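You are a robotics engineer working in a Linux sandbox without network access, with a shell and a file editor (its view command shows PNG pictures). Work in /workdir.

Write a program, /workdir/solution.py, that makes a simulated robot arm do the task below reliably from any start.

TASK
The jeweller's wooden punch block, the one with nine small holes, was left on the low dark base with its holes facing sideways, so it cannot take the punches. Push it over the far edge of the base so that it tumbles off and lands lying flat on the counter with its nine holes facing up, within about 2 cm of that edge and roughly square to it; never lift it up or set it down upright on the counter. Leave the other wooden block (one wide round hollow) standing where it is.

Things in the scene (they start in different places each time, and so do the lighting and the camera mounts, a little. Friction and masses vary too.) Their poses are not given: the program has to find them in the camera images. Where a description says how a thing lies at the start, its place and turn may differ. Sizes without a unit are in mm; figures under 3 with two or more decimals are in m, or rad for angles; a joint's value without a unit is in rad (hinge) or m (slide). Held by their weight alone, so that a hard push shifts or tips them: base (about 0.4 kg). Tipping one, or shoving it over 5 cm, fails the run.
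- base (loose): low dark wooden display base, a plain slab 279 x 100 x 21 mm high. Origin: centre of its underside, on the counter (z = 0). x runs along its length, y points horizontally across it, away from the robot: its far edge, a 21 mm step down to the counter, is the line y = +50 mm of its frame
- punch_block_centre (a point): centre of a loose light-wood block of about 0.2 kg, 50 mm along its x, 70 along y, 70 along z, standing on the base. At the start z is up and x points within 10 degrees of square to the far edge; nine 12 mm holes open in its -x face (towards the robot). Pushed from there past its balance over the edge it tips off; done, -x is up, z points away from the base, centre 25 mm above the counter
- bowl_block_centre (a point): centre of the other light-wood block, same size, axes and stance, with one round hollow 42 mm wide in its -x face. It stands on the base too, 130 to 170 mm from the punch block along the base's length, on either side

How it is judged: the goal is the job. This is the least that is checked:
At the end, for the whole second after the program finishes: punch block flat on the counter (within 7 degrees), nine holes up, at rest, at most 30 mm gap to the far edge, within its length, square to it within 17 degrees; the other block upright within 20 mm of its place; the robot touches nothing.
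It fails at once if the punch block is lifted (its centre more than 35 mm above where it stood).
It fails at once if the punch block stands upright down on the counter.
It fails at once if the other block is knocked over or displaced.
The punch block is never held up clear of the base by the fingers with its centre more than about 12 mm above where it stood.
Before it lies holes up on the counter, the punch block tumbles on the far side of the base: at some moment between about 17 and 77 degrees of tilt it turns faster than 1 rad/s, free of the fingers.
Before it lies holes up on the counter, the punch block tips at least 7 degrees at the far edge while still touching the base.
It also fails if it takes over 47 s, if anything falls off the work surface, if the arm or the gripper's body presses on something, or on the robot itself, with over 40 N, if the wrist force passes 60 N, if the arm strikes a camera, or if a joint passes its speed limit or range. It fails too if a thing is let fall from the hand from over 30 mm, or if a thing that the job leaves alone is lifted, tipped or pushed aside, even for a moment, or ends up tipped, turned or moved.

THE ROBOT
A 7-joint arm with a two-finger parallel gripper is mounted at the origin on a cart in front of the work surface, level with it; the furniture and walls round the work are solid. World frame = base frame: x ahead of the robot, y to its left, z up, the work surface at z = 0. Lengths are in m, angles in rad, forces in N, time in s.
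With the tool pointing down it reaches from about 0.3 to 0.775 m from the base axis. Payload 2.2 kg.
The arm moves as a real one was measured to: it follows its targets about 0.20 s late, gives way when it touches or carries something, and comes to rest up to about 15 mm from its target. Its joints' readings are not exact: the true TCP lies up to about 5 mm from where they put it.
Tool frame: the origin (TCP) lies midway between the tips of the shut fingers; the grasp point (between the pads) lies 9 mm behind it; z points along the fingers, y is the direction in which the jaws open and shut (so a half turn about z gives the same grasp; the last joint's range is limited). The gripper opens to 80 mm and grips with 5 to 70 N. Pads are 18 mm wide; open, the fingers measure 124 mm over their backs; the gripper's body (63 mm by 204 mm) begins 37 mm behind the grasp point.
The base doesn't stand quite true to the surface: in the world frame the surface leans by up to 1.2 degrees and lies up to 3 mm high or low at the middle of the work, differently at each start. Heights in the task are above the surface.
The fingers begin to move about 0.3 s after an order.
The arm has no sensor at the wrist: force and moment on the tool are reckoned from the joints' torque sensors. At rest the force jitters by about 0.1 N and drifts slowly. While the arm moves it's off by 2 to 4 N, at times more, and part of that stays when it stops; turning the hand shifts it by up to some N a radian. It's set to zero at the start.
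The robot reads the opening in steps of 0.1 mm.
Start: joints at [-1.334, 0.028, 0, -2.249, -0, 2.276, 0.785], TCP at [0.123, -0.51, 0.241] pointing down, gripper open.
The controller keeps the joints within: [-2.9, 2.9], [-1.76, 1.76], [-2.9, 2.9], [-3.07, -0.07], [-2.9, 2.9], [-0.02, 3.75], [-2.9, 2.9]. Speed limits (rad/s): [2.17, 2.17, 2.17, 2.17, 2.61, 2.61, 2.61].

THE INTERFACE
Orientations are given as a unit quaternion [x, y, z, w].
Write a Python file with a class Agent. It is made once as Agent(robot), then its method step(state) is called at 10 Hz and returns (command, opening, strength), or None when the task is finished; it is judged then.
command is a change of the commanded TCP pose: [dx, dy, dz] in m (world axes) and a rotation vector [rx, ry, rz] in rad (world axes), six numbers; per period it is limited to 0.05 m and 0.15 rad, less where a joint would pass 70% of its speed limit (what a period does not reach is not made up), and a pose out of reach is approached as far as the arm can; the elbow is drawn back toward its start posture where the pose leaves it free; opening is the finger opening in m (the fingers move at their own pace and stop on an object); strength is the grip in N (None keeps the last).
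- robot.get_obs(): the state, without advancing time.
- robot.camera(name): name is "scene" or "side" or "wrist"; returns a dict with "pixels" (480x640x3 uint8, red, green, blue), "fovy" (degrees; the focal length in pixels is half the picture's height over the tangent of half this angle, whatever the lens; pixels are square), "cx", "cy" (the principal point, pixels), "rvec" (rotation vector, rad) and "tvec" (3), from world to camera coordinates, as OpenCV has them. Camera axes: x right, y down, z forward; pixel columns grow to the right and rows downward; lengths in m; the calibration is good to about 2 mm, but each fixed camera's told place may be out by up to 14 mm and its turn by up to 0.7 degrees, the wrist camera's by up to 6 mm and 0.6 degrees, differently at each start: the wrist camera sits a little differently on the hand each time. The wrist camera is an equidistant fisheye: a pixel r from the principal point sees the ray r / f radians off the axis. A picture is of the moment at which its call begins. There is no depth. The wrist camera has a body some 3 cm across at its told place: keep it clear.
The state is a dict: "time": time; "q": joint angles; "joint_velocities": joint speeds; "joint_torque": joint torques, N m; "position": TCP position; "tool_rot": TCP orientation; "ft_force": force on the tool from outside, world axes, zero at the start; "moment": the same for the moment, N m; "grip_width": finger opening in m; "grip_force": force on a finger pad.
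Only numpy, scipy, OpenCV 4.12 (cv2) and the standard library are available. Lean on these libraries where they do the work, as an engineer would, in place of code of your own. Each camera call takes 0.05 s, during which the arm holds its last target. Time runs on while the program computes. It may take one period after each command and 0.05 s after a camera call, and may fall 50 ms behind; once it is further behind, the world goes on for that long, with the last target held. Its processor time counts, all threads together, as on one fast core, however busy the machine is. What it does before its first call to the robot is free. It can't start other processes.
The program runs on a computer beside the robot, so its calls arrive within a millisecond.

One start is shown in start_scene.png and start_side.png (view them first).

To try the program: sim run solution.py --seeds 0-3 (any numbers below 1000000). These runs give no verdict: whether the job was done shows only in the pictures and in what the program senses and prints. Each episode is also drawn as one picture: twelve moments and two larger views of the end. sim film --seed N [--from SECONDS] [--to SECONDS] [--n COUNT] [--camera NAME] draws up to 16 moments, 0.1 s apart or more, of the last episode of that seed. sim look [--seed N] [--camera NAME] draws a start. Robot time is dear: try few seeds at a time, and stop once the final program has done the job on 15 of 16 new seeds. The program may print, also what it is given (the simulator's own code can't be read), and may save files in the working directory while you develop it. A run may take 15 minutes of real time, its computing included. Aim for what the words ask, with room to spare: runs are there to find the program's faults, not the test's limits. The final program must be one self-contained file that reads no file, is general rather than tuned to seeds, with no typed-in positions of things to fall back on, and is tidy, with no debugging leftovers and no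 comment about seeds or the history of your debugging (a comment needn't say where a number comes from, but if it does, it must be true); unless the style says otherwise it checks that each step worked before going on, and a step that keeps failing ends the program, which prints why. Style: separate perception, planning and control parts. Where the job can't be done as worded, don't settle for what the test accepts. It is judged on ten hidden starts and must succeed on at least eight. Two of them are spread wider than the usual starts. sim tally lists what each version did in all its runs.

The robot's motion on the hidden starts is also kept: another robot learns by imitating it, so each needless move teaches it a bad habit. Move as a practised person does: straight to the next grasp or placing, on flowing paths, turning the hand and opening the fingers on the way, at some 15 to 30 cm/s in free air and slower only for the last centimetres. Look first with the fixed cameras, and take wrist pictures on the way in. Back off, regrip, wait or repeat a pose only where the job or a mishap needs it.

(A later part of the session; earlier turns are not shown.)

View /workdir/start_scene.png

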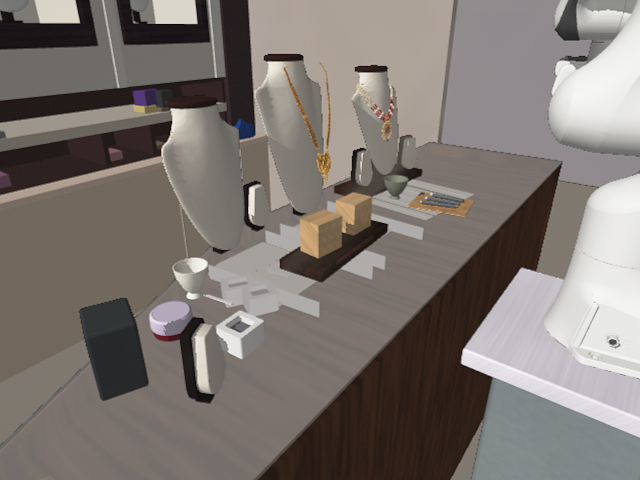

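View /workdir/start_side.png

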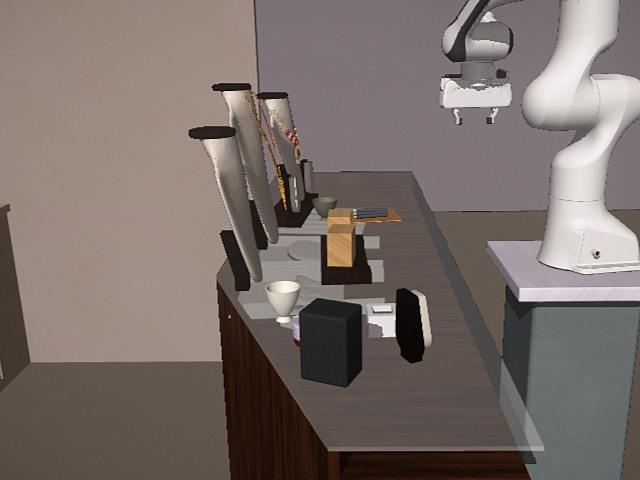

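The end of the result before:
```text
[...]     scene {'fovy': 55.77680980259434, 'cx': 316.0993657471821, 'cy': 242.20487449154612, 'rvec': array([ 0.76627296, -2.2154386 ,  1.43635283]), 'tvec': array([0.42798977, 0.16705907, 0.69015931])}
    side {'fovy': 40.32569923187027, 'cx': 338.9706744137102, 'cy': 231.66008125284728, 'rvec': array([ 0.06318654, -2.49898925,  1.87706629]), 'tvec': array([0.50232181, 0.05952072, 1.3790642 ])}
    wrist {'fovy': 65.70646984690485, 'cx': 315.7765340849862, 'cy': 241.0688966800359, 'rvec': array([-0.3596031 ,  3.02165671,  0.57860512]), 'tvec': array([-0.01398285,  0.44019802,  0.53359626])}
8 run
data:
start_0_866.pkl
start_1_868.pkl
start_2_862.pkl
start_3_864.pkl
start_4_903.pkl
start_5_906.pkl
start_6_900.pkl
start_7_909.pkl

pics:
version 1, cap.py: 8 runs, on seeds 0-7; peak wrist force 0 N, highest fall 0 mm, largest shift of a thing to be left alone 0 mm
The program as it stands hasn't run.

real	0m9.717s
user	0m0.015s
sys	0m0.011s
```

```bash
cd /workdir; cat > v.py <<'E'
import pickle,glob,cv2,numpy as np
from scipy.spatial.transform import Rotation as R
fs=sorted(glob.glob('data/start_*'))
rows=[];rows2=[]
for f in fs:
    d=pickle.load(open(f,'rb'))
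    rows.append(cv2.resize(d['scene']['pixels'][150:310,240:440,::-1],None,fx=2.4,fy=2.4,interpolation=cv2.INTER_CUBIC))
    rows2.append(cv2.resize(d['side']['pixels'][160:320,240:440,::-1],None,fx=2.4,fy=2.4,interpolation=cv2.INTER_CUBIC))
for n in ('scene','side','wrist'):
    c=d[n];Rm=R.from_rotvec(c['rvec']).as_matrix();p=-Rm.T@c['tvec'];print(n,p,Rm)
Rt=R.from_quat(d['st']['tool_rot']).as_matrix();print(Rt,Rt.T@(p-d['st']['position']),Rt.T@Rm.T)
cv2.imwrite('a.png',np.vstack([np.hstack(rows[:4]),np.hstack(rows[4:])]))
cv2.imwrite('b.png',np.vstack([np.hstack(rows2[:4]),np.hstack(rows2[4:])]))
cv2.imwrite('c.png',d['wrist']['pixels'][...,::-1])
E
python3 v.py
```

View /workdir/a.png

View /workdir/b.png

View /workdir/c.png

```text
scene [-0.03567847  0.7015855   0.44035064] [[-0.77455464 -0.63188996 -0.02793198]
 [-0.23238158  0.32536424 -0.91658983]
 [ 0.58827198 -0.70345803 -0.39885196]]
side [0.45263528 1.32776416 0.43571964] [[-0.99906247 -0.04163424  0.01186443]
 [-0.02299443  0.27813277 -0.96026737]
 [ 0.03668011 -0.95963991 -0.27882937]]
wrist [ 0.1285173  -0.59255629  0.33324936] [[-9.72085265e-01 -2.34627606e-01 -3.52390751e-04]
 [-2.18160232e-01  9.03304524e-01  3.69387399e-01]
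 [-8.63501649e-02  3.59152925e-01 -9.29275430e-01]]
[[ 2.34881069e-01 -9.72024111e-01 -1.01112648e-04]
 [-9.72024001e-01 -2.34881091e-01  4.63740641e-04]
 [-4.74516533e-04 -1.06399768e-05 -9.99999887e-01]] [ 0.08102409  0.01426061 -0.09235649] [[-2.60594760e-04 -9.29450666e-01 -3.68946326e-01]
 [ 9.99999908e-01 -1.16076629e-04 -4.13900952e-04]
 [ 3.41874470e-04 -3.68946400e-01  9.29450610e-01]]
```

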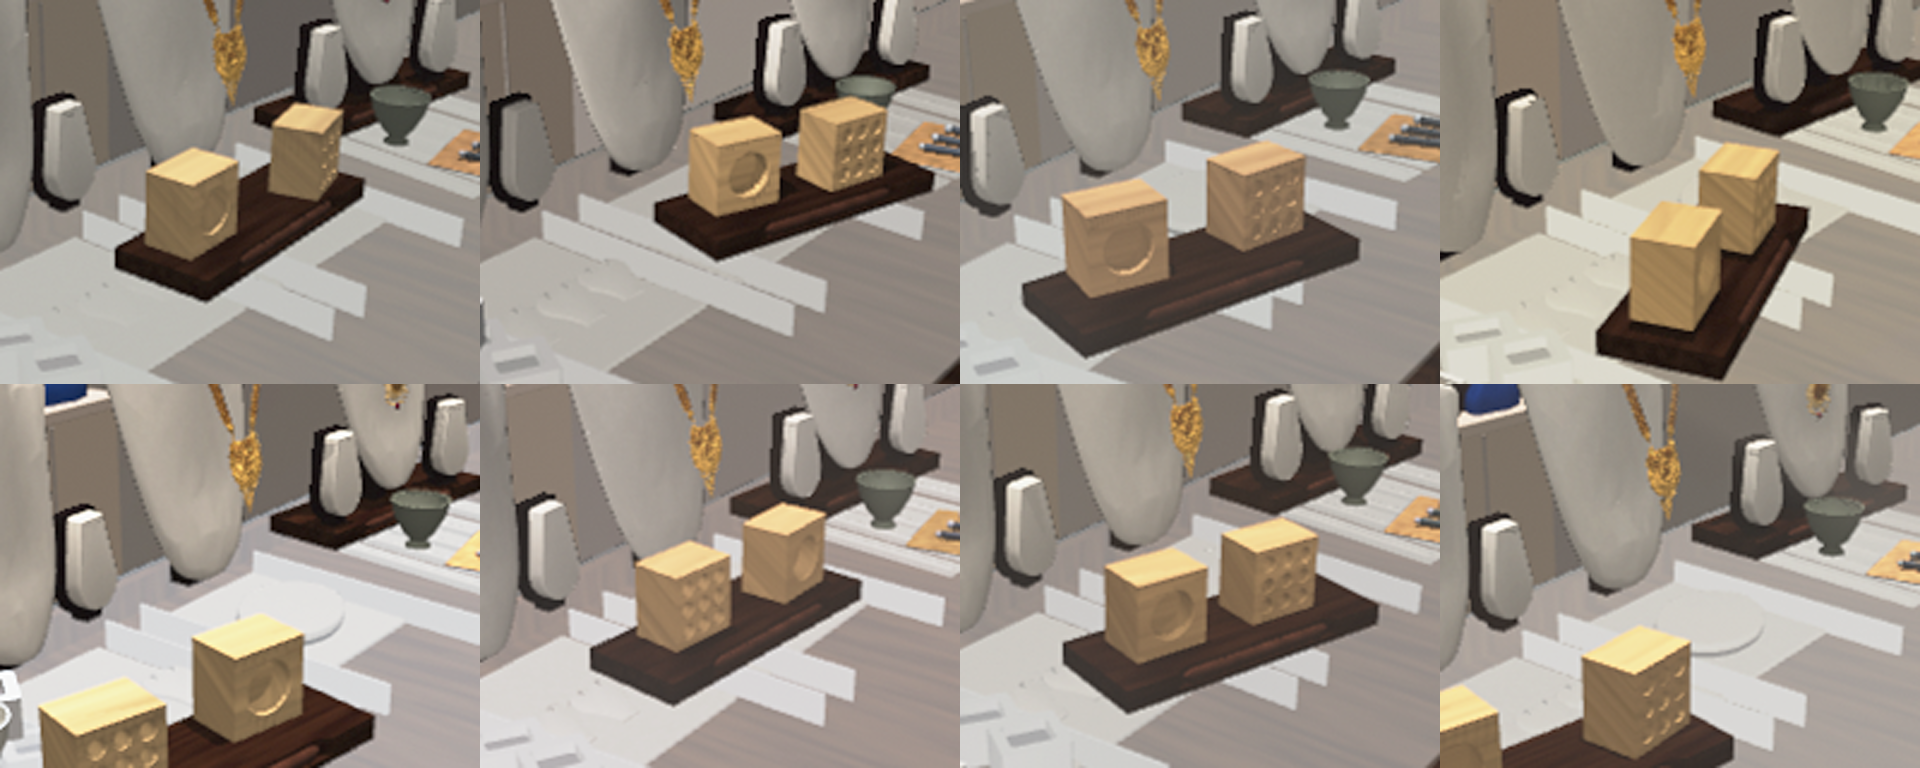

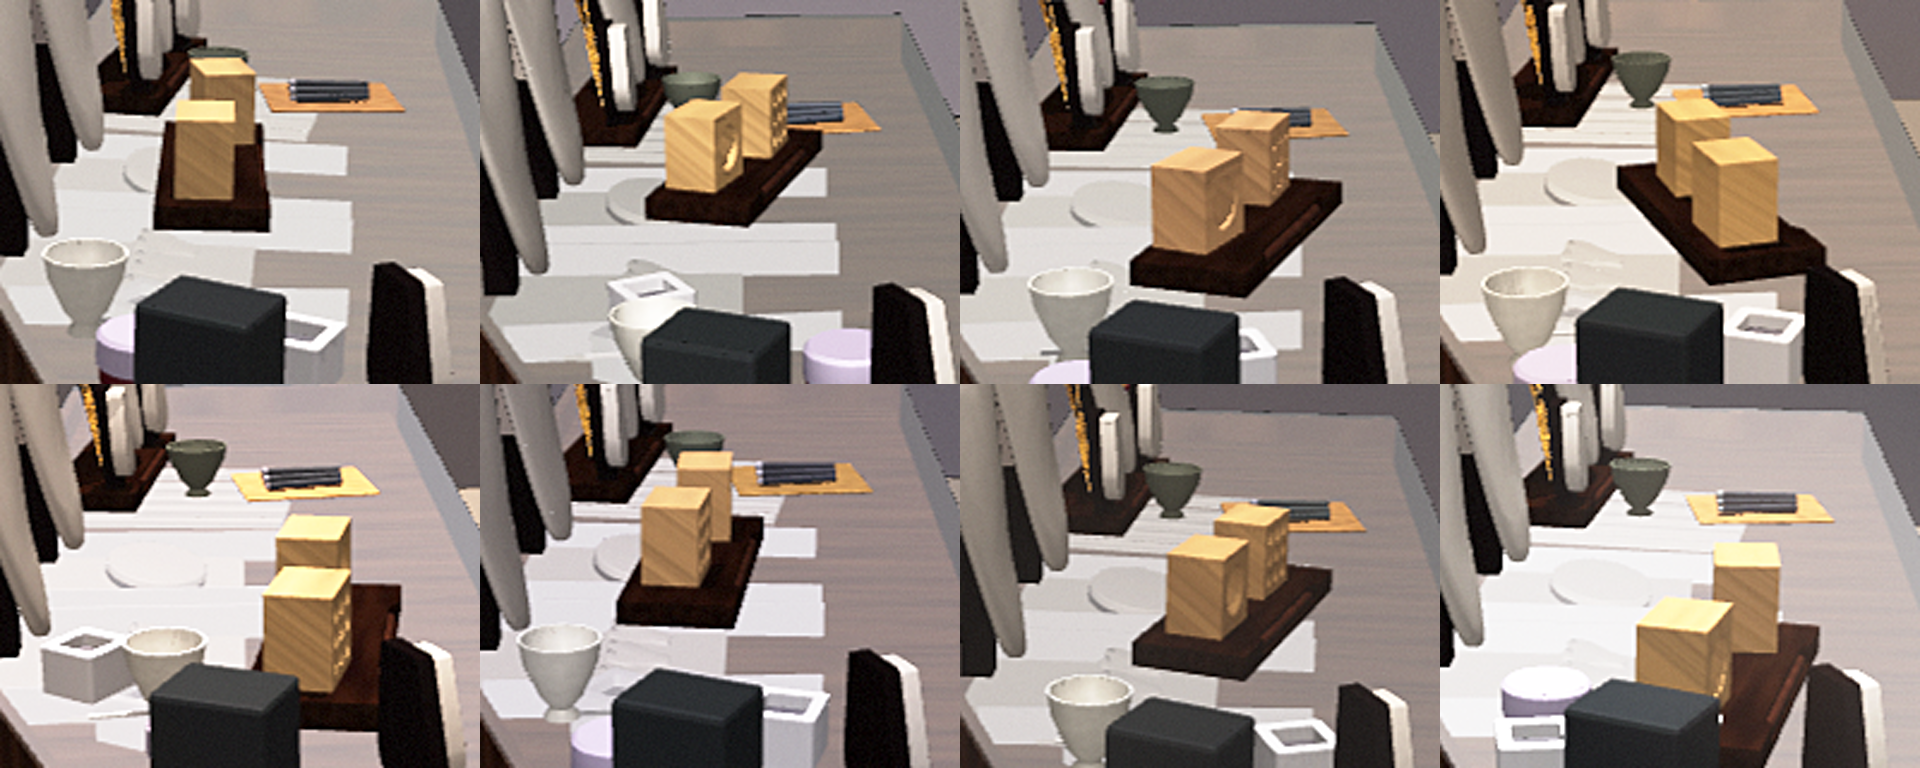

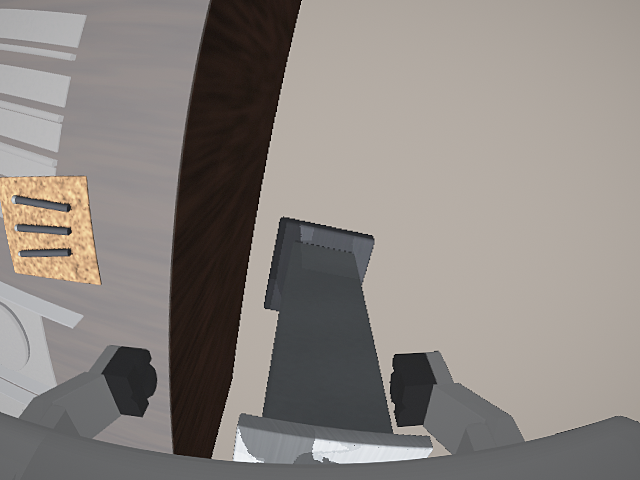

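```bash
cd /workdir; cat > v2.py <<'E'
import pickle,glob,cv2,numpy as np
fs=sorted(glob.glob('data/start_*'))
out=[]
for f in [fs[i] for i in (2,3,4,7)]:
    d=pickle.load(open(f,'rb'))
    row=[]
    for n in ('scene','side'):
        im=d[n]['pixels'];hsv=cv2.cvtColor(im,cv2.COLOR_RGB2HSV)
        w=cv2.inRange(hsv,(10,75,70),(32,255,255))>0
        k=(hsv[...,2]<75)&(im[...,0].astype(int)>im[...,1].astype(int)+3)
        o=im.copy();o[w]=(0,255,0);o[k]=(0,0,255)
        row.append(o[100:400,150:550,::-1])
    out.append(np.vstack(row))
cv2.imwrite('a.png',np.hstack(out))
for f in fs:
    d=pickle.load(open(f,'rb'))
    for n in ('scene','side'):
        im=d[n]['pixels'][190:300,280:400];hsv=cv2.cvtColor(im,cv2.COLOR_RGB2HSV)
        w=cv2.erode(cv2.inRange(hsv,(8,60,70),(35,255,255)),np.ones((3,3)))>0
        k=cv2.erode((hsv[...,2]<80).astype('u1'),np.ones((3,3)))>0
        print(n,np.percentile(hsv[w],[2,50,98],axis=0).T.tolist(),np.percentile(im[k],[10,50,90],axis=0).tolist())
E
python3 v2.py
```

View /workdir/a.png

```text
scene [[17.0, 18.0, 22.0], [92.0, 101.0, 107.0], [114.0, 127.0, 242.0]] [[30.0, 20.0, 15.0], [44.0, 28.0, 21.0], [55.0, 35.0, 27.0]]
side [[14.0, 16.0, 27.0], [79.0, 130.0, 143.0], [123.0, 148.0, 255.0]] [[15.0, 6.0, 2.0], [31.0, 20.0, 14.0], [56.0, 57.0, 59.0]]
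scene [[16.0, 17.0, 20.0], [106.0, 113.0, 116.0], [117.0, 171.0, 238.0]] [[28.0, 19.0, 15.0], [41.0, 26.0, 19.0], [53.0, 32.0, 25.0]]
side [[15.0, 17.0, 21.0], [112.0, 130.0, 147.0], [110.0, 219.0, 253.0]] [[15.0, 5.0, 1.0], [31.0, 14.0, 9.0], [44.299999999999955, 46.0, 48.0]]
scene [[9.0, 15.0, 18.0], [83.0, 95.0, 104.0], [80.0, 146.0, 234.0]] [[58.0, 50.0, 45.0], [66.0, 54.0, 48.0], [72.0, 60.0, 55.0]]
side [[13.0, 14.0, 18.679999999999836], [107.0, 129.0, 141.67999999999984], [121.0, 166.0, 249.0]] [[14.0, 6.0, 2.0], [33.0, 16.0, 11.0], [52.0, 53.0, 55.0]]
scene [[17.0, 18.0, 22.0], [110.0, 118.0, 122.0], [128.0, 159.0, 240.0]] [[31.0, 21.0, 15.0], [42.0, 27.0, 20.0], [55.0, 35.0, 26.0]]
side [[15.0, 16.0, 23.0], [114.0, 142.0, 153.0], [136.0, 183.0, 255.0]] [[14.0, 6.0, 2.0], [31.0, 16.0, 11.0], [53.0, 56.0, 55.0]]
scene [[16.0, 17.0, 27.0], [66.0, 104.0, 122.0], [109.0, 133.0, 250.0]] [[27.0, 19.0, 16.0], [51.0, 29.5, 23.0], [70.0, 41.0, 29.0]]
side [[14.0, 16.0, 30.0], [65.0, 136.0, 149.0], [106.08, 154.0, 255.0]] [[19.0, 8.0, 4.0], [43.0, 24.0, 17.0], [74.0, 73.0, 72.0]]
scene [[9.0, 15.0, 22.0], [85.0, 100.0, 106.0], [75.0, 156.0, 246.0]] [[61.0, 51.0, 46.0], [67.0, 55.0, 50.0], [75.0, 59.0, 54.0]]
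side [[14.0, 15.0, 21.0], [98.0, 128.0, 147.0], [112.0, 173.0, 252.29999999999995]] [[11.0, 3.0, 0.0], [28.0, 14.0, 9.0], [47.0, 50.0, 52.0]]
scene [[9.0, 16.0, 23.0], [79.0, 102.0, 110.0], [74.0, 139.0, 245.0]] [[57.0, 48.0, 42.0], [65.0, 52.0, 45.0], [74.0, 57.0, 52.0]]
side [[13.0, 15.0, 22.0], [103.0, 128.0, 144.0], [104.0, 148.0, 255.0]] [[34.0, 27.0, 24.0], [45.0, 33.0, 29.0], [63.0, 61.0, 59.0]]
scene [[9.0, 16.0, 25.0], [82.0, 101.0, 140.26], [75.0, 132.0, 249.0]] [[52.0, 47.0, 43.0], [58.0, 51.0, 45.0], [74.0, 55.0, 49.0]]
side [[14.0, 15.0, 27.0], [64.0, 120.0, 131.0], [131.0, 164.0, 255.0]] [[35.0, 28.0, 25.0], [51.0, 38.0, 34.0], [72.0, 49.0, 42.0]]
```

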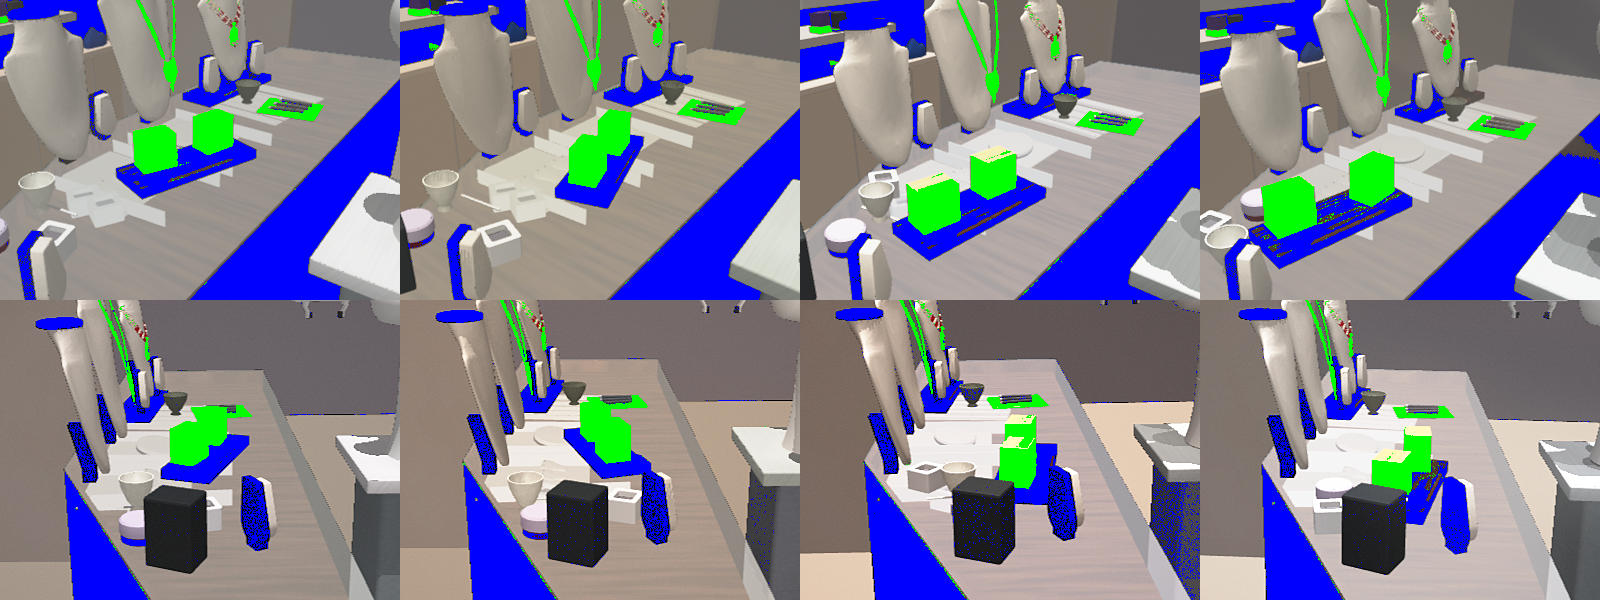

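```bash
cd /workdir; cat > perc.py <<'E'
from dataclasses import dataclass

import cv2
import numpy as np
from scipy.optimize import least_squares
from scipy.spatial.transform import Rotation

BASE_SIZE = np.array([0.100, 0.279, 0.021])   # across, along, up
BLOCK_SIZE = np.array([0.050, 0.070, 0.070])
BLOCK_SPACING = (0.130, 0.170)


class TaskError(Exception):
    """A step that cannot be completed; the message says why."""


def yaw_matrix(angle):
    c, s = np.cos(angle), np.sin(angle)
    return np.array([[c, -s, 0.0], [s, c, 0.0], [0.0, 0.0, 1.0]])


# ---------------------------------------------------------------- perception

CORNER_SIGNS = np.array([[x, y, z] for x in (-1, 1) for y in (-1, 1) for z in (-1, 1)], float)


def _box_edges():
    """Each edge of a box as its two corners and the normals of its two faces."""
    ends, faces = [], []
    for i, a in enumerate(CORNER_SIGNS):
        for j, b in enumerate(CORNER_SIGNS[:i]):
            shared = np.flatnonzero(a == b)
            if len(shared) == 2:
                ends.append((i, j))
                faces.append([np.eye(3)[k] * a[k] for k in shared])
    return np.array(ends), np.array(faces)


EDGE_ENDS, EDGE_FACES = _box_edges()


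@dataclass
class Box:
    centre: np.ndarray
    axes: np.ndarray
    size: np.ndarray

    def to_world(self, local):
        return self.centre + np.asarray(local) @ self.axes.T

    def to_local(self, world):
        return (np.asarray(world) - self.centre) @ self.axes

    def angle_outside(self, eye, rays):
        """Angle by which each ray from eye passes outside (+) or inside (-) the outline."""
        eye, half = self.to_local(eye), self.size / 2
        facing = EDGE_FACES @ eye > np.abs(EDGE_FACES) @ half
        ends = (CORNER_SIGNS * half - eye)[EDGE_ENDS[facing[:, 0] != facing[:, 1]]]
        normals = np.cross(ends[:, 0], ends[:, 1])
        normals *= (np.sign(normals @ eye) / np.linalg.norm(normals, axis=1))[:, None]
        return (normals @ self.axes.T @ rays.T).max(axis=0)


class Layout:
    """The base and the two blocks on it; x of each points away from the robot.

    params: base x, y, z, yaw, two lean angles; then across, along, yaw of each
    block in the base's frame.
    """

    def __init__(self, params):
        self.params = p = np.array(params, float)
        axes = cv2.Rodrigues(np.array([p[4], p[5], 0.0]))[0] @ yaw_matrix(p[3])
        self.base = Box(p[:3] + axes[:, 2] * BASE_SIZE[2] / 2, axes, BASE_SIZE)
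        rise = (BASE_SIZE[2] + BLOCK_SIZE[2]) / 2
        self.blocks = [Box(self.base.to_world([x, y, rise]), axes @ yaw_matrix(yaw), BLOCK_SIZE)
                       for x, y, yaw in p[6:].reshape(2, 3)]


class View:
    """One picture with its camera model and its masks of light and of dark wood."""

    def __init__(self, shot, fisheye=False):
        self.pixels = shot["pixels"]
        self.fisheye = fisheye
        self.focal = self.pixels.shape[0] / 2 / np.tan(np.radians(shot["fovy"]) / 2)
        self.principal = np.array([shot["cx"], shot["cy"]])
        self.rot = Rotation.from_rotvec(shot["rvec"]).as_matrix()
        self.eye = -self.rot.T @ shot["tvec"]
        smooth = cv2.GaussianBlur(self.pixels, (3, 3), 0.7)
        hsv = cv2.cvtColor(smooth, cv2.COLOR_RGB2HSV)
        light = (cv2.inRange(hsv, (11, 70, 85), (33, 255, 255))
                 | cv2.inRange(hsv, (18, 40, 235), (33, 255, 255)))
        dark = (cv2.inRange(hsv, (0, 35, 0), (22, 255, 88))
                | cv2.inRange(hsv, (172, 35, 0), (180, 255, 88))) & ~light
        kernel = np.ones((3, 3), np.uint8)
        self.light, self.dark = (
            cv2.morphologyEx(cv2.morphologyEx(m, cv2.MORPH_OPEN, kernel), cv2.MORPH_CLOSE, kernel)
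            for m in (light, dark))

    def project(self, points):
        cam = (points - self.eye) @ self.rot.T
        if self.fisheye:
            radial = np.maximum(np.hypot(cam[..., 0], cam[..., 1]), 1e-9)
            scale = np.arctan2(radial, cam[..., 2]) / radial
        else:
            scale = 1 / np.maximum(cam[..., 2], 1e-6)
        return self.principal + self.focal * cam[..., :2] * scale[..., None]

    def rays(self, pixels):
        offset = (pixels - self.principal) / self.focal
        radial = np.maximum(np.linalg.norm(offset, axis=1, keepdims=True), 1e-9)
        angle = radial if self.fisheye else np.arctan(radial)
        return np.hstack([offset / radial * np.sin(angle), np.cos(angle)]) @ self.rot

    def sample(self, image, points):
        """Values of image at a 2-D array of world points; zero outside the picture."""
        return cv2.remap(image, self.project(points).astype(np.float32), None, cv2.INTER_LINEAR)

    def outline(self, mask, hidden_by=None):
        """Rays through the outer contours of a mask, except where something cuts it off."""
        contours, _ = cv2.findContours(mask, cv2.RETR_EXTERNAL, cv2.CHAIN_APPROX_NONE)
        points = np.vstack([np.empty((0, 1, 2), int)] + [c for c in contours if len(c) > 40])[:, 0]
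        usable = np.zeros(mask.shape, bool)
        usable[2:-2, 2:-2] = True
        if hidden_by is not None:
            usable &= cv2.dilate(hidden_by, np.ones((7, 7), np.uint8)) == 0
        return self.rays(points[usable[points[:, 1], points[:, 0]]].astype(float))


def search_layout(view):
    """Rough layout: the best pair of light blocks on dark wood within the arm's reach."""
    grid = np.mgrid[0.25:0.78:0.008, -0.45:0.45:0.008].reshape(2, -1).T
    feet = np.column_stack([grid, np.full(len(grid), BASE_SIZE[2])])[:, None]
    body = np.vstack([CORNER_SIGNS * BLOCK_SIZE * k for k in (0.2, 0.42)]) + [0, 0, BLOCK_SIZE[2] / 2]
    toward = view.eye[:2] - grid
    heading = np.arctan2(toward[:, 1], toward[:, 0])[:, None] + np.linspace(-0.9, 0.9, 5)
    apron = 0.055 * np.stack([np.cos(heading), np.sin(heading), 0 * heading], axis=-1)
    score = (view.sample(view.light, feet + body).mean(axis=1)
             + 0.5 * view.sample(view.dark, feet + apron).mean(axis=1)) / 255
    best = np.argsort(-score)[:400]
    apart = grid[best][:, None] - grid[best][None]
    spacing = np.linalg.norm(apart, axis=-1)
    paired = ((spacing > BLOCK_SPACING[0] - 0.005) & (spacing < BLOCK_SPACING[1] + 0.02)
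              & (apart[..., 1] > 0.6 * spacing))
    total = (score[best][:, None] + score[best][None]) * paired
    i, j = np.unravel_index(total.argmax(), total.shape)
    if total[i, j] < 1.6:
        raise TaskError("the two wooden blocks are not seen on the base")
    middle = (grid[best[i]] + grid[best[j]]) / 2
    yaw = np.arctan2(-apart[i, j, 0], apart[i, j, 1])
    return Layout([*middle, 0, yaw, 0, 0, 0, -spacing[i, j] / 2, 0, 0, spacing[i, j] / 2, 0])


def fit_layout(views, guess, spread, camera_spread=None, gates=(0.03, 0.008, 0.004)):
    """Fit the layout to the outlines in the views.

    spread is how far each parameter is expected to lie from the guess; camera_spread,
    if given, lets each camera's pose give way too. Outline points further from the model
    than the gate (m) belong to other things. Returns the layout and, for the base and
    each block, the number of outline points that agree with it.
    """
    outlines = [(v.outline(v.light), v.outline(v.dark, v.light)) for v in views]
    ranges = [np.linalg.norm(v.eye - guess.base.centre) for v in views]
    scale = np.concatenate([spread] + ([] if camera_spread is None else [camera_spread] * len(views)))

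    def misses(x, rays):
        """Per view, the miss in pixels of the light rays at each block and the dark at the base."""
        values = x * scale
        layout = Layout(guess.params + values[:12])
        for k, (view, (light, dark)) in enumerate(zip(views, rays)):
            eye = view.eye
            if camera_spread is not None:
                shift, turn = values[12 + 6 * k:18 + 6 * k].reshape(2, 3)
                turn = cv2.Rodrigues(turn)[0]
                eye, light, dark = eye + shift, light @ turn.T, dark @ turn.T
            blocks = np.array([b.angle_outside(eye, light) for b in layout.blocks])
            # contours run through the centres of a mask's outermost pixels
            yield blocks * view.focal + 0.5, layout.base.angle_outside(eye, dark) * view.focal + 0.5

    def residuals(x, rays, softness):
        parts = [x]
        for (blocks, base), soft in zip(misses(x, rays), softness):
            miss = np.concatenate([blocks.min(axis=0), base])
            parts.append(np.sign(miss) * soft * np.sqrt(np.log1p((miss / soft) ** 2)))
        return np.concatenate(parts)

    def thinned(rays):
        return rays[::len(rays) // 200 + 1]

    x = np.zeros(len(scale))
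    for gate in gates:
        limits = [max(gate / r * v.focal, 2.0) for v, r in zip(views, ranges)]
        rays = [(thinned(light[np.abs(blocks.min(axis=0)) < limit]), thinned(dark[np.abs(base) < limit]))
                for (light, dark), (blocks, base), limit in zip(outlines, misses(x, outlines), limits)]
        x = least_squares(residuals, x, args=(rays, [limit / 4 for limit in limits]),
                          max_nfev=6, ftol=1e-2).x
    support = sum((np.abs(np.vstack(m)) < 1.5).sum(axis=1) if False else
                  np.array([(np.abs(m[1]) < 1.5).sum(), *(np.abs(m[0]) < 1.5).sum(axis=1)])
                  for m in misses(x, outlines))
    return Layout(guess.params + (x * scale)[:12]), support, (x*scale)[12:]

ROUGH_SPREAD = np.array([0.05, 0.05, 0.002, 0.3, 0.01, 0.01, 0.02, 0.03, 0.15, 0.02, 0.03, 0.15])
CAMERA_SPREAD = np.array([0.006] * 3 + [0.006] * 3)

def face_image(view, block, n=70):
    u = (np.arange(n) + 0.5) / n - 0.5
    y, z = np.meshgrid(-u, -u)
    return view.sample(view.pixels, block.to_world(np.stack([np.full_like(y, -0.5), y, z], -1) * BLOCK_SIZE))
E
cat > dr.py <<'E'
from perc import *
def draw(v,L,boxes=None,k=1):
    im=cv2.resize(v.pixels[...,::-1],None,fx=k,fy=k)
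    for b,c in zip(boxes or [L.base]+L.blocks,[(255,255,0),(0,0,255),(0,255,0)]):
        P=b.to_world(CORNER_SIGNS*b.size/2)
        for i,j in EDGE_ENDS:
            p=(v.project(np.linspace(P[i],P[j],12))+.5)*k-.5
            cv2.polylines(im,[(p*16).astype(np.int32)],False,c,1,cv2.LINE_AA,4)
    return im
E
cat > t1.py <<'E'
import pickle,glob,time,copy
from dr import *
np.set_printoptions(precision=3,suppress=True,linewidth=200)
out=[];F=[]
for f in sorted(glob.glob('data/start_*')):
    d=pickle.load(open(f,'rb'));t=time.process_time()
    vs=[View(d['scene']),View(d['side'])]
    g=search_layout(vs[0]);t1=time.process_time()
    g1,s,c=fit_layout(vs[:1],g,ROUGH_SPREAD,CAMERA_SPREAD,gates=(0.035,0.015,0.006))
    L,s2,c2=fit_layout(vs,g1,ROUGH_SPREAD,CAMERA_SPREAD,gates=(0.035,0.015,0.006))
    print(f,t1-t,time.process_time()-t1,'\n',g.params,'\n',g1.params,s,'\n',L.params,s2,c2)
    ims=[]
    for k,v in enumerate(vs):
        v.eye=v.eye+c2[6*k:6*k+3];v.rot=v.rot@cv2.Rodrigues(c2[6*k+3:6*k+6])[0].T
        p=(v.project(L.base.centre)*2).astype(int)
        ims.append(draw(v,L,k=2)[p[1]-150:p[1]+90,p[0]-200:p[0]+200])
    out.append(np.vstack(ims));F.append(np.vstack([face_image(vs[0],b,100)[...,::-1] for b in L.blocks]))
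cv2.imwrite('a.png',np.vstack([np.hstack(out[:4]),np.hstack(out[4:8])]));cv2.imwrite('b.png',cv2.resize(np.hstack(F),None,fx=2,fy=2))
E
OMP_NUM_THREADS=1 python3 t1.py
```

View /workdir/a.png

View /workdir/b.png

```text
data/start_0_866.pkl 0.026483858000000027 0.119328763 
 [ 0.538 -0.058  0.    -0.     0.     0.     0.    -0.088  0.     0.     0.088  0.   ] 
 [ 0.537 -0.054  0.     0.072  0.005 -0.    -0.008 -0.09   0.218  0.006  0.084  0.019] [137 114 133] 
 [ 0.537 -0.066 -0.     0.055 -0.005 -0.007 -0.007 -0.09   0.227  0.007  0.084  0.009] [254 195 223] [ 0.001 -0.002  0.001 -0.004  0.    -0.006 -0.001  0.002  0.     0.006  0.001  0.005]
data/start_1_868.pkl 0.020765317000000005 0.15697503199999996 
 [ 0.47  -0.098  0.    -0.464  0.     0.     0.    -0.063  0.     0.     0.063  0.   ] 
 [ 0.48  -0.14  -0.001 -0.305  0.005  0.005 -0.004 -0.043  0.073  0.011  0.076 -0.071] [133 125 130] 
 [ 0.49  -0.136 -0.001 -0.287  0.013  0.006 -0.003 -0.044  0.024  0.011  0.076 -0.082] [224 202 220] [ 0.003  0.002  0.004 -0.006 -0.005  0.006 -0.003 -0.002  0.003 -0.006  0.003 -0.008]
data/start_2_862.pkl 0.019982223000000077 0.123871493 
 [ 0.462  0.01   0.    -0.391  0.     0.     0.    -0.074  0.     0.     0.074  0.   ] 
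 [ 0.452  0.011  0.    -0.338  0.021  0.012  0.015 -0.075  0.064  0.014  0.072 -0.107] [197 140 144] 
 [ 0.454  0.025 -0.001 -0.331  0.022  0.018  0.017 -0.077  0.04   0.015  0.07  -0.097] [324 216 257] [-0.001  0.011 -0.001 -0.007 -0.002  0.007  0.001 -0.011  0.008 -0.003  0.001 -0.001]
data/start_3_864.pkl 0.019147435000000046 0.11349082799999999 
 [ 0.458  0.066  0.     0.381  0.     0.     0.    -0.065  0.     0.     0.065  0.   ] 
 [ 0.47   0.04  -0.     0.324  0.005  0.008 -0.002 -0.063 -0.028  0.007  0.08  -0.019] [150 104 125] 
 [ 0.466  0.043 -0.001  0.314  0.007  0.008 -0.002 -0.063 -0.01   0.008  0.079  0.   ] [272 177 224] [ 0.     0.005  0.006 -0.002 -0.004 -0.006 -0.    -0.005 -0.002  0.     0.001  0.008]
data/start_4_903.pkl 0.01836499199999997 0.16008242299999997 
 [ 0.45   0.19   0.    -0.111  0.     0.     0.    -0.072  0.     0.     0.072  0.   ] 
 [ 0.436  0.183  0.    -0.14   0.012  0.008  0.017 -0.068 -0.041  0.006  0.084 -0.095] [210 156 176] 
 [ 0.435  0.199  0.    -0.139 -0.008  0.005  0.017 -0.068 -0.027  0.006  0.083 -0.067] [268 228 290] [-0.005  0.019 -0.005 -0.013  0.003  0.008  0.005 -0.019  0.004  0.018  0.001  0.004]
data/start_5_906.pkl 0.018355294000000022 0.11743222799999997 
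 [ 0.55  -0.058  0.    -0.165  0.     0.     0.    -0.073  0.     0.     0.073  0.   ] 
 [ 0.537 -0.039  0.    -0.077  0.008  0.011 -0.001 -0.076  0.099  0.006  0.063 -0.045] [146  99 135] 
 [ 0.53  -0.04   0.001 -0.078  0.007  0.016 -0.    -0.077  0.074  0.009  0.061 -0.039] [265 169 228] [-0.005  0.003 -0.003 -0.001  0.    -0.003  0.005 -0.003  0.001  0.002 -0.001  0.007]
data/start_6_900.pkl 0.01903495300000002 0.10758478299999985 
 [ 0.49  -0.002  0.    -0.245  0.     0.     0.    -0.066  0.     0.     0.066  0.   ] 
 [ 0.477 -0.002  0.    -0.281  0.006  0.015  0.005 -0.051 -0.009  0.004  0.075 -0.012] [175 136 144] 
 [ 0.478 -0.003  0.    -0.285  0.002  0.022  0.006 -0.052 -0.018  0.006  0.074 -0.007] [301 209 235] [ 0.     0.001 -0.004 -0.    -0.003  0.    -0.    -0.001  0.005 -0.003  0.002  0.   ]
data/start_7_909.pkl 0.01821705200000001 0.15371948599999996 
 [ 0.442  0.222  0.    -0.322  0.     0.     0.    -0.076  0.     0.     0.076  0.   ] 
 [ 0.445  0.218  0.    -0.192  0.021  0.011  0.003 -0.089  0.248  0.014  0.079 -0.071] [234 155 178] 
 [ 0.45   0.23   0.    -0.176  0.031  0.01   0.003 -0.09   0.199  0.015  0.079 -0.053] [308 267 258] [ 0.001  0.008  0.001 -0.003 -0.006  0.006 -0.001 -0.008 -0.003  0.003  0.006 -0.003]
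```

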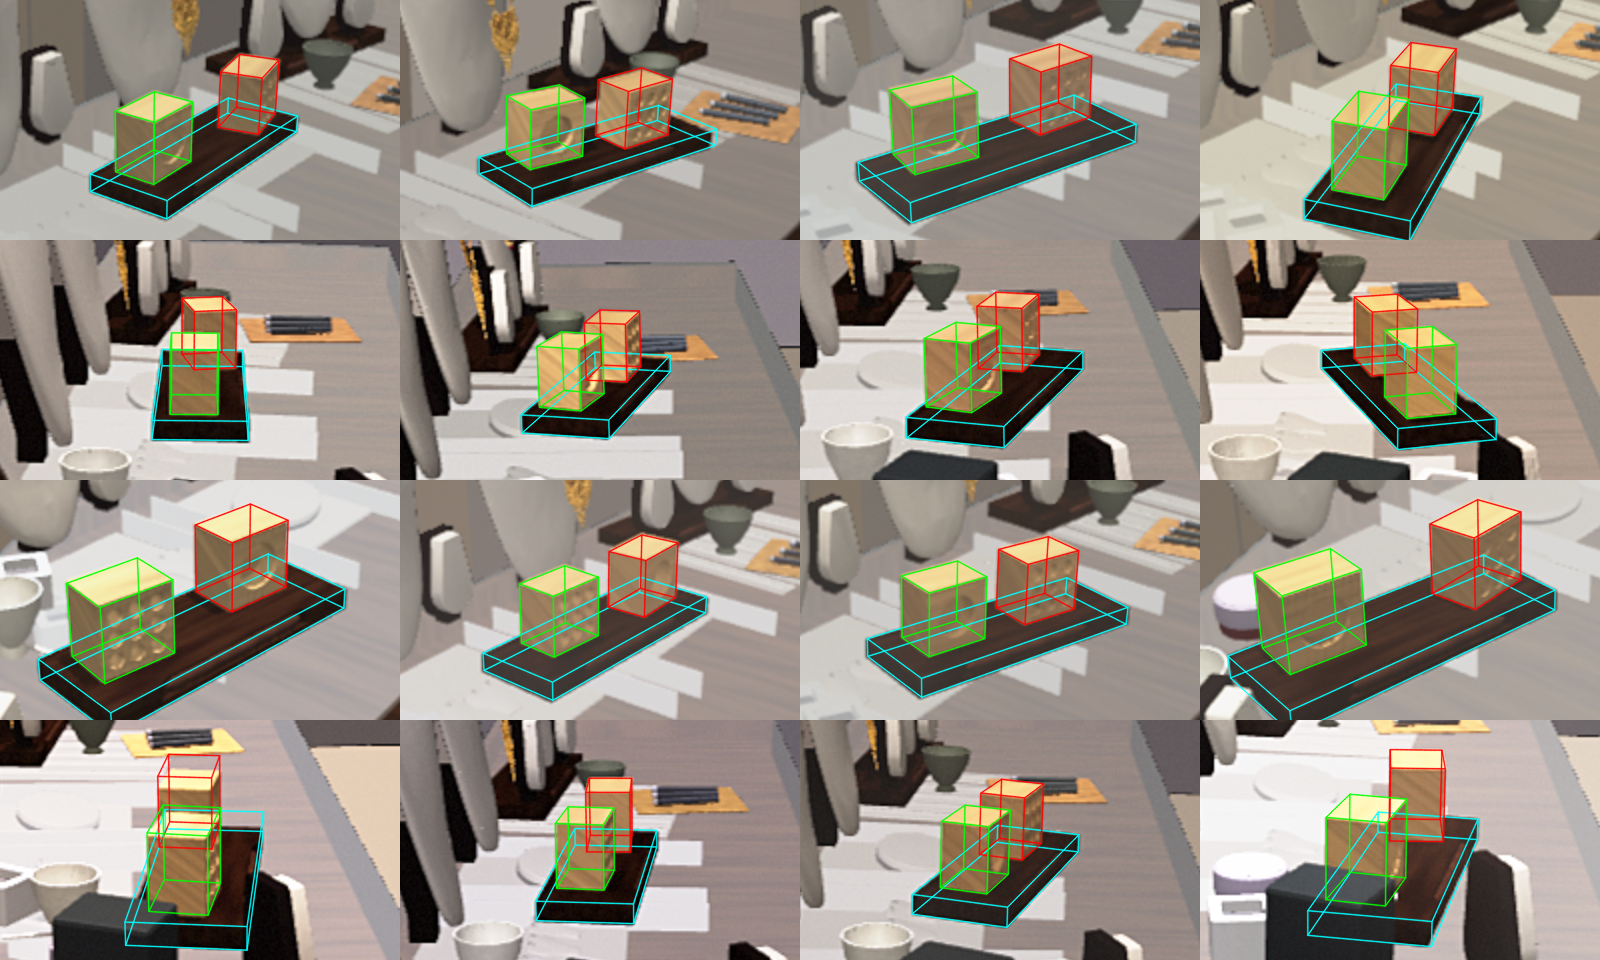

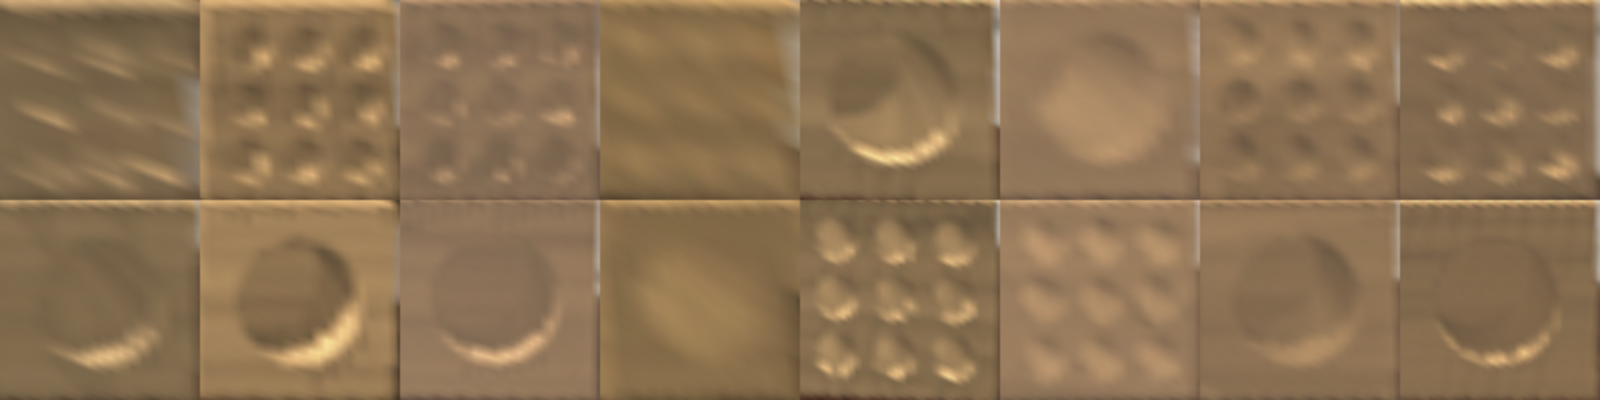

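```bash
cd /workdir; cat > t2.py <<'E'
import pickle,glob,time,copy
from dr import *
out=[]
fs=sorted(glob.glob('data/start_*'))
for f in [fs[i] for i in (0,4,7)]:
    d=pickle.load(open(f,'rb'));row=[]
    for n in ('scene','side'):
        v=View(d[n]);im=v.pixels[...,::-1].copy()
        x,y=np.mgrid[0.8:0.2:-0.001,0.6:-0.6:-0.00125*1.0]
        top=v.sample(im,np.stack([x,y,0*x],-1))
        for yy in np.arange(-.5,.6,.1): cv2.line(top,(int((0.6-yy)/.00125),0),(int((0.6-yy)/.00125),600),(0,255,0));cv2.putText(top,'%.1f'%yy,(int((0.6-yy)/.00125),15),0,.5,(0,255,255))
        for xx in np.arange(.3,.8,.1): cv2.line(top,(0,int((0.8-xx)/.001)),(960,int((0.8-xx)/.001)),(0,255,0));cv2.putText(top,'%.1f'%xx,(0,int((0.8-xx)/.001)),0,.5,(0,255,255))
        row.append(top[:,:640])
    out.append(np.vstack(row))
cv2.imwrite('a.png',np.hstack(out))
d=pickle.load(open(fs[4],'rb'));print(d['side']['pixels'][215:228,365:380:4].tolist())
d=pickle.load(open(fs[7],'rb'));cv2.imwrite('b.png',np.hstack([d[n]['pixels'][...,::-1] for n in ('scene','side')]))
E
python3 t2.py
```

View /workdir/a.png

View /workdir/b.png

```text
[[[255, 255, 190], [255, 254, 186], [255, 255, 184], [255, 246, 182]], [[255, 253, 193], [255, 251, 190], [255, 250, 181], [255, 248, 180]], [[255, 250, 193], [255, 249, 186], [255, 248, 184], [255, 245, 180]], [[255, 250, 190], [255, 248, 185], [255, 248, 183], [255, 248, 185]], [[255, 249, 189], [255, 248, 184], [255, 248, 184], [255, 247, 185]], [[255, 249, 190], [255, 248, 184], [255, 247, 183], [255, 247, 185]], [[255, 250, 192], [255, 248, 186], [255, 247, 184], [255, 247, 182]], [[255, 251, 191], [255, 249, 185], [255, 248, 188], [255, 248, 186]], [[255, 255, 204], [255, 255, 195], [255, 255, 195], [255, 253, 192]], [[243, 186, 111], [255, 223, 141], [255, 225, 140], [255, 250, 171]], [[152, 106, 66], [161, 113, 67], [162, 111, 67], [175, 124, 73]], [[142, 104, 66], [140, 103, 66], [135, 101, 62], [131, 95, 59]], [[141, 105, 65], [145, 107, 66], [138, 101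, 62], [147, 108, 65]]]
```

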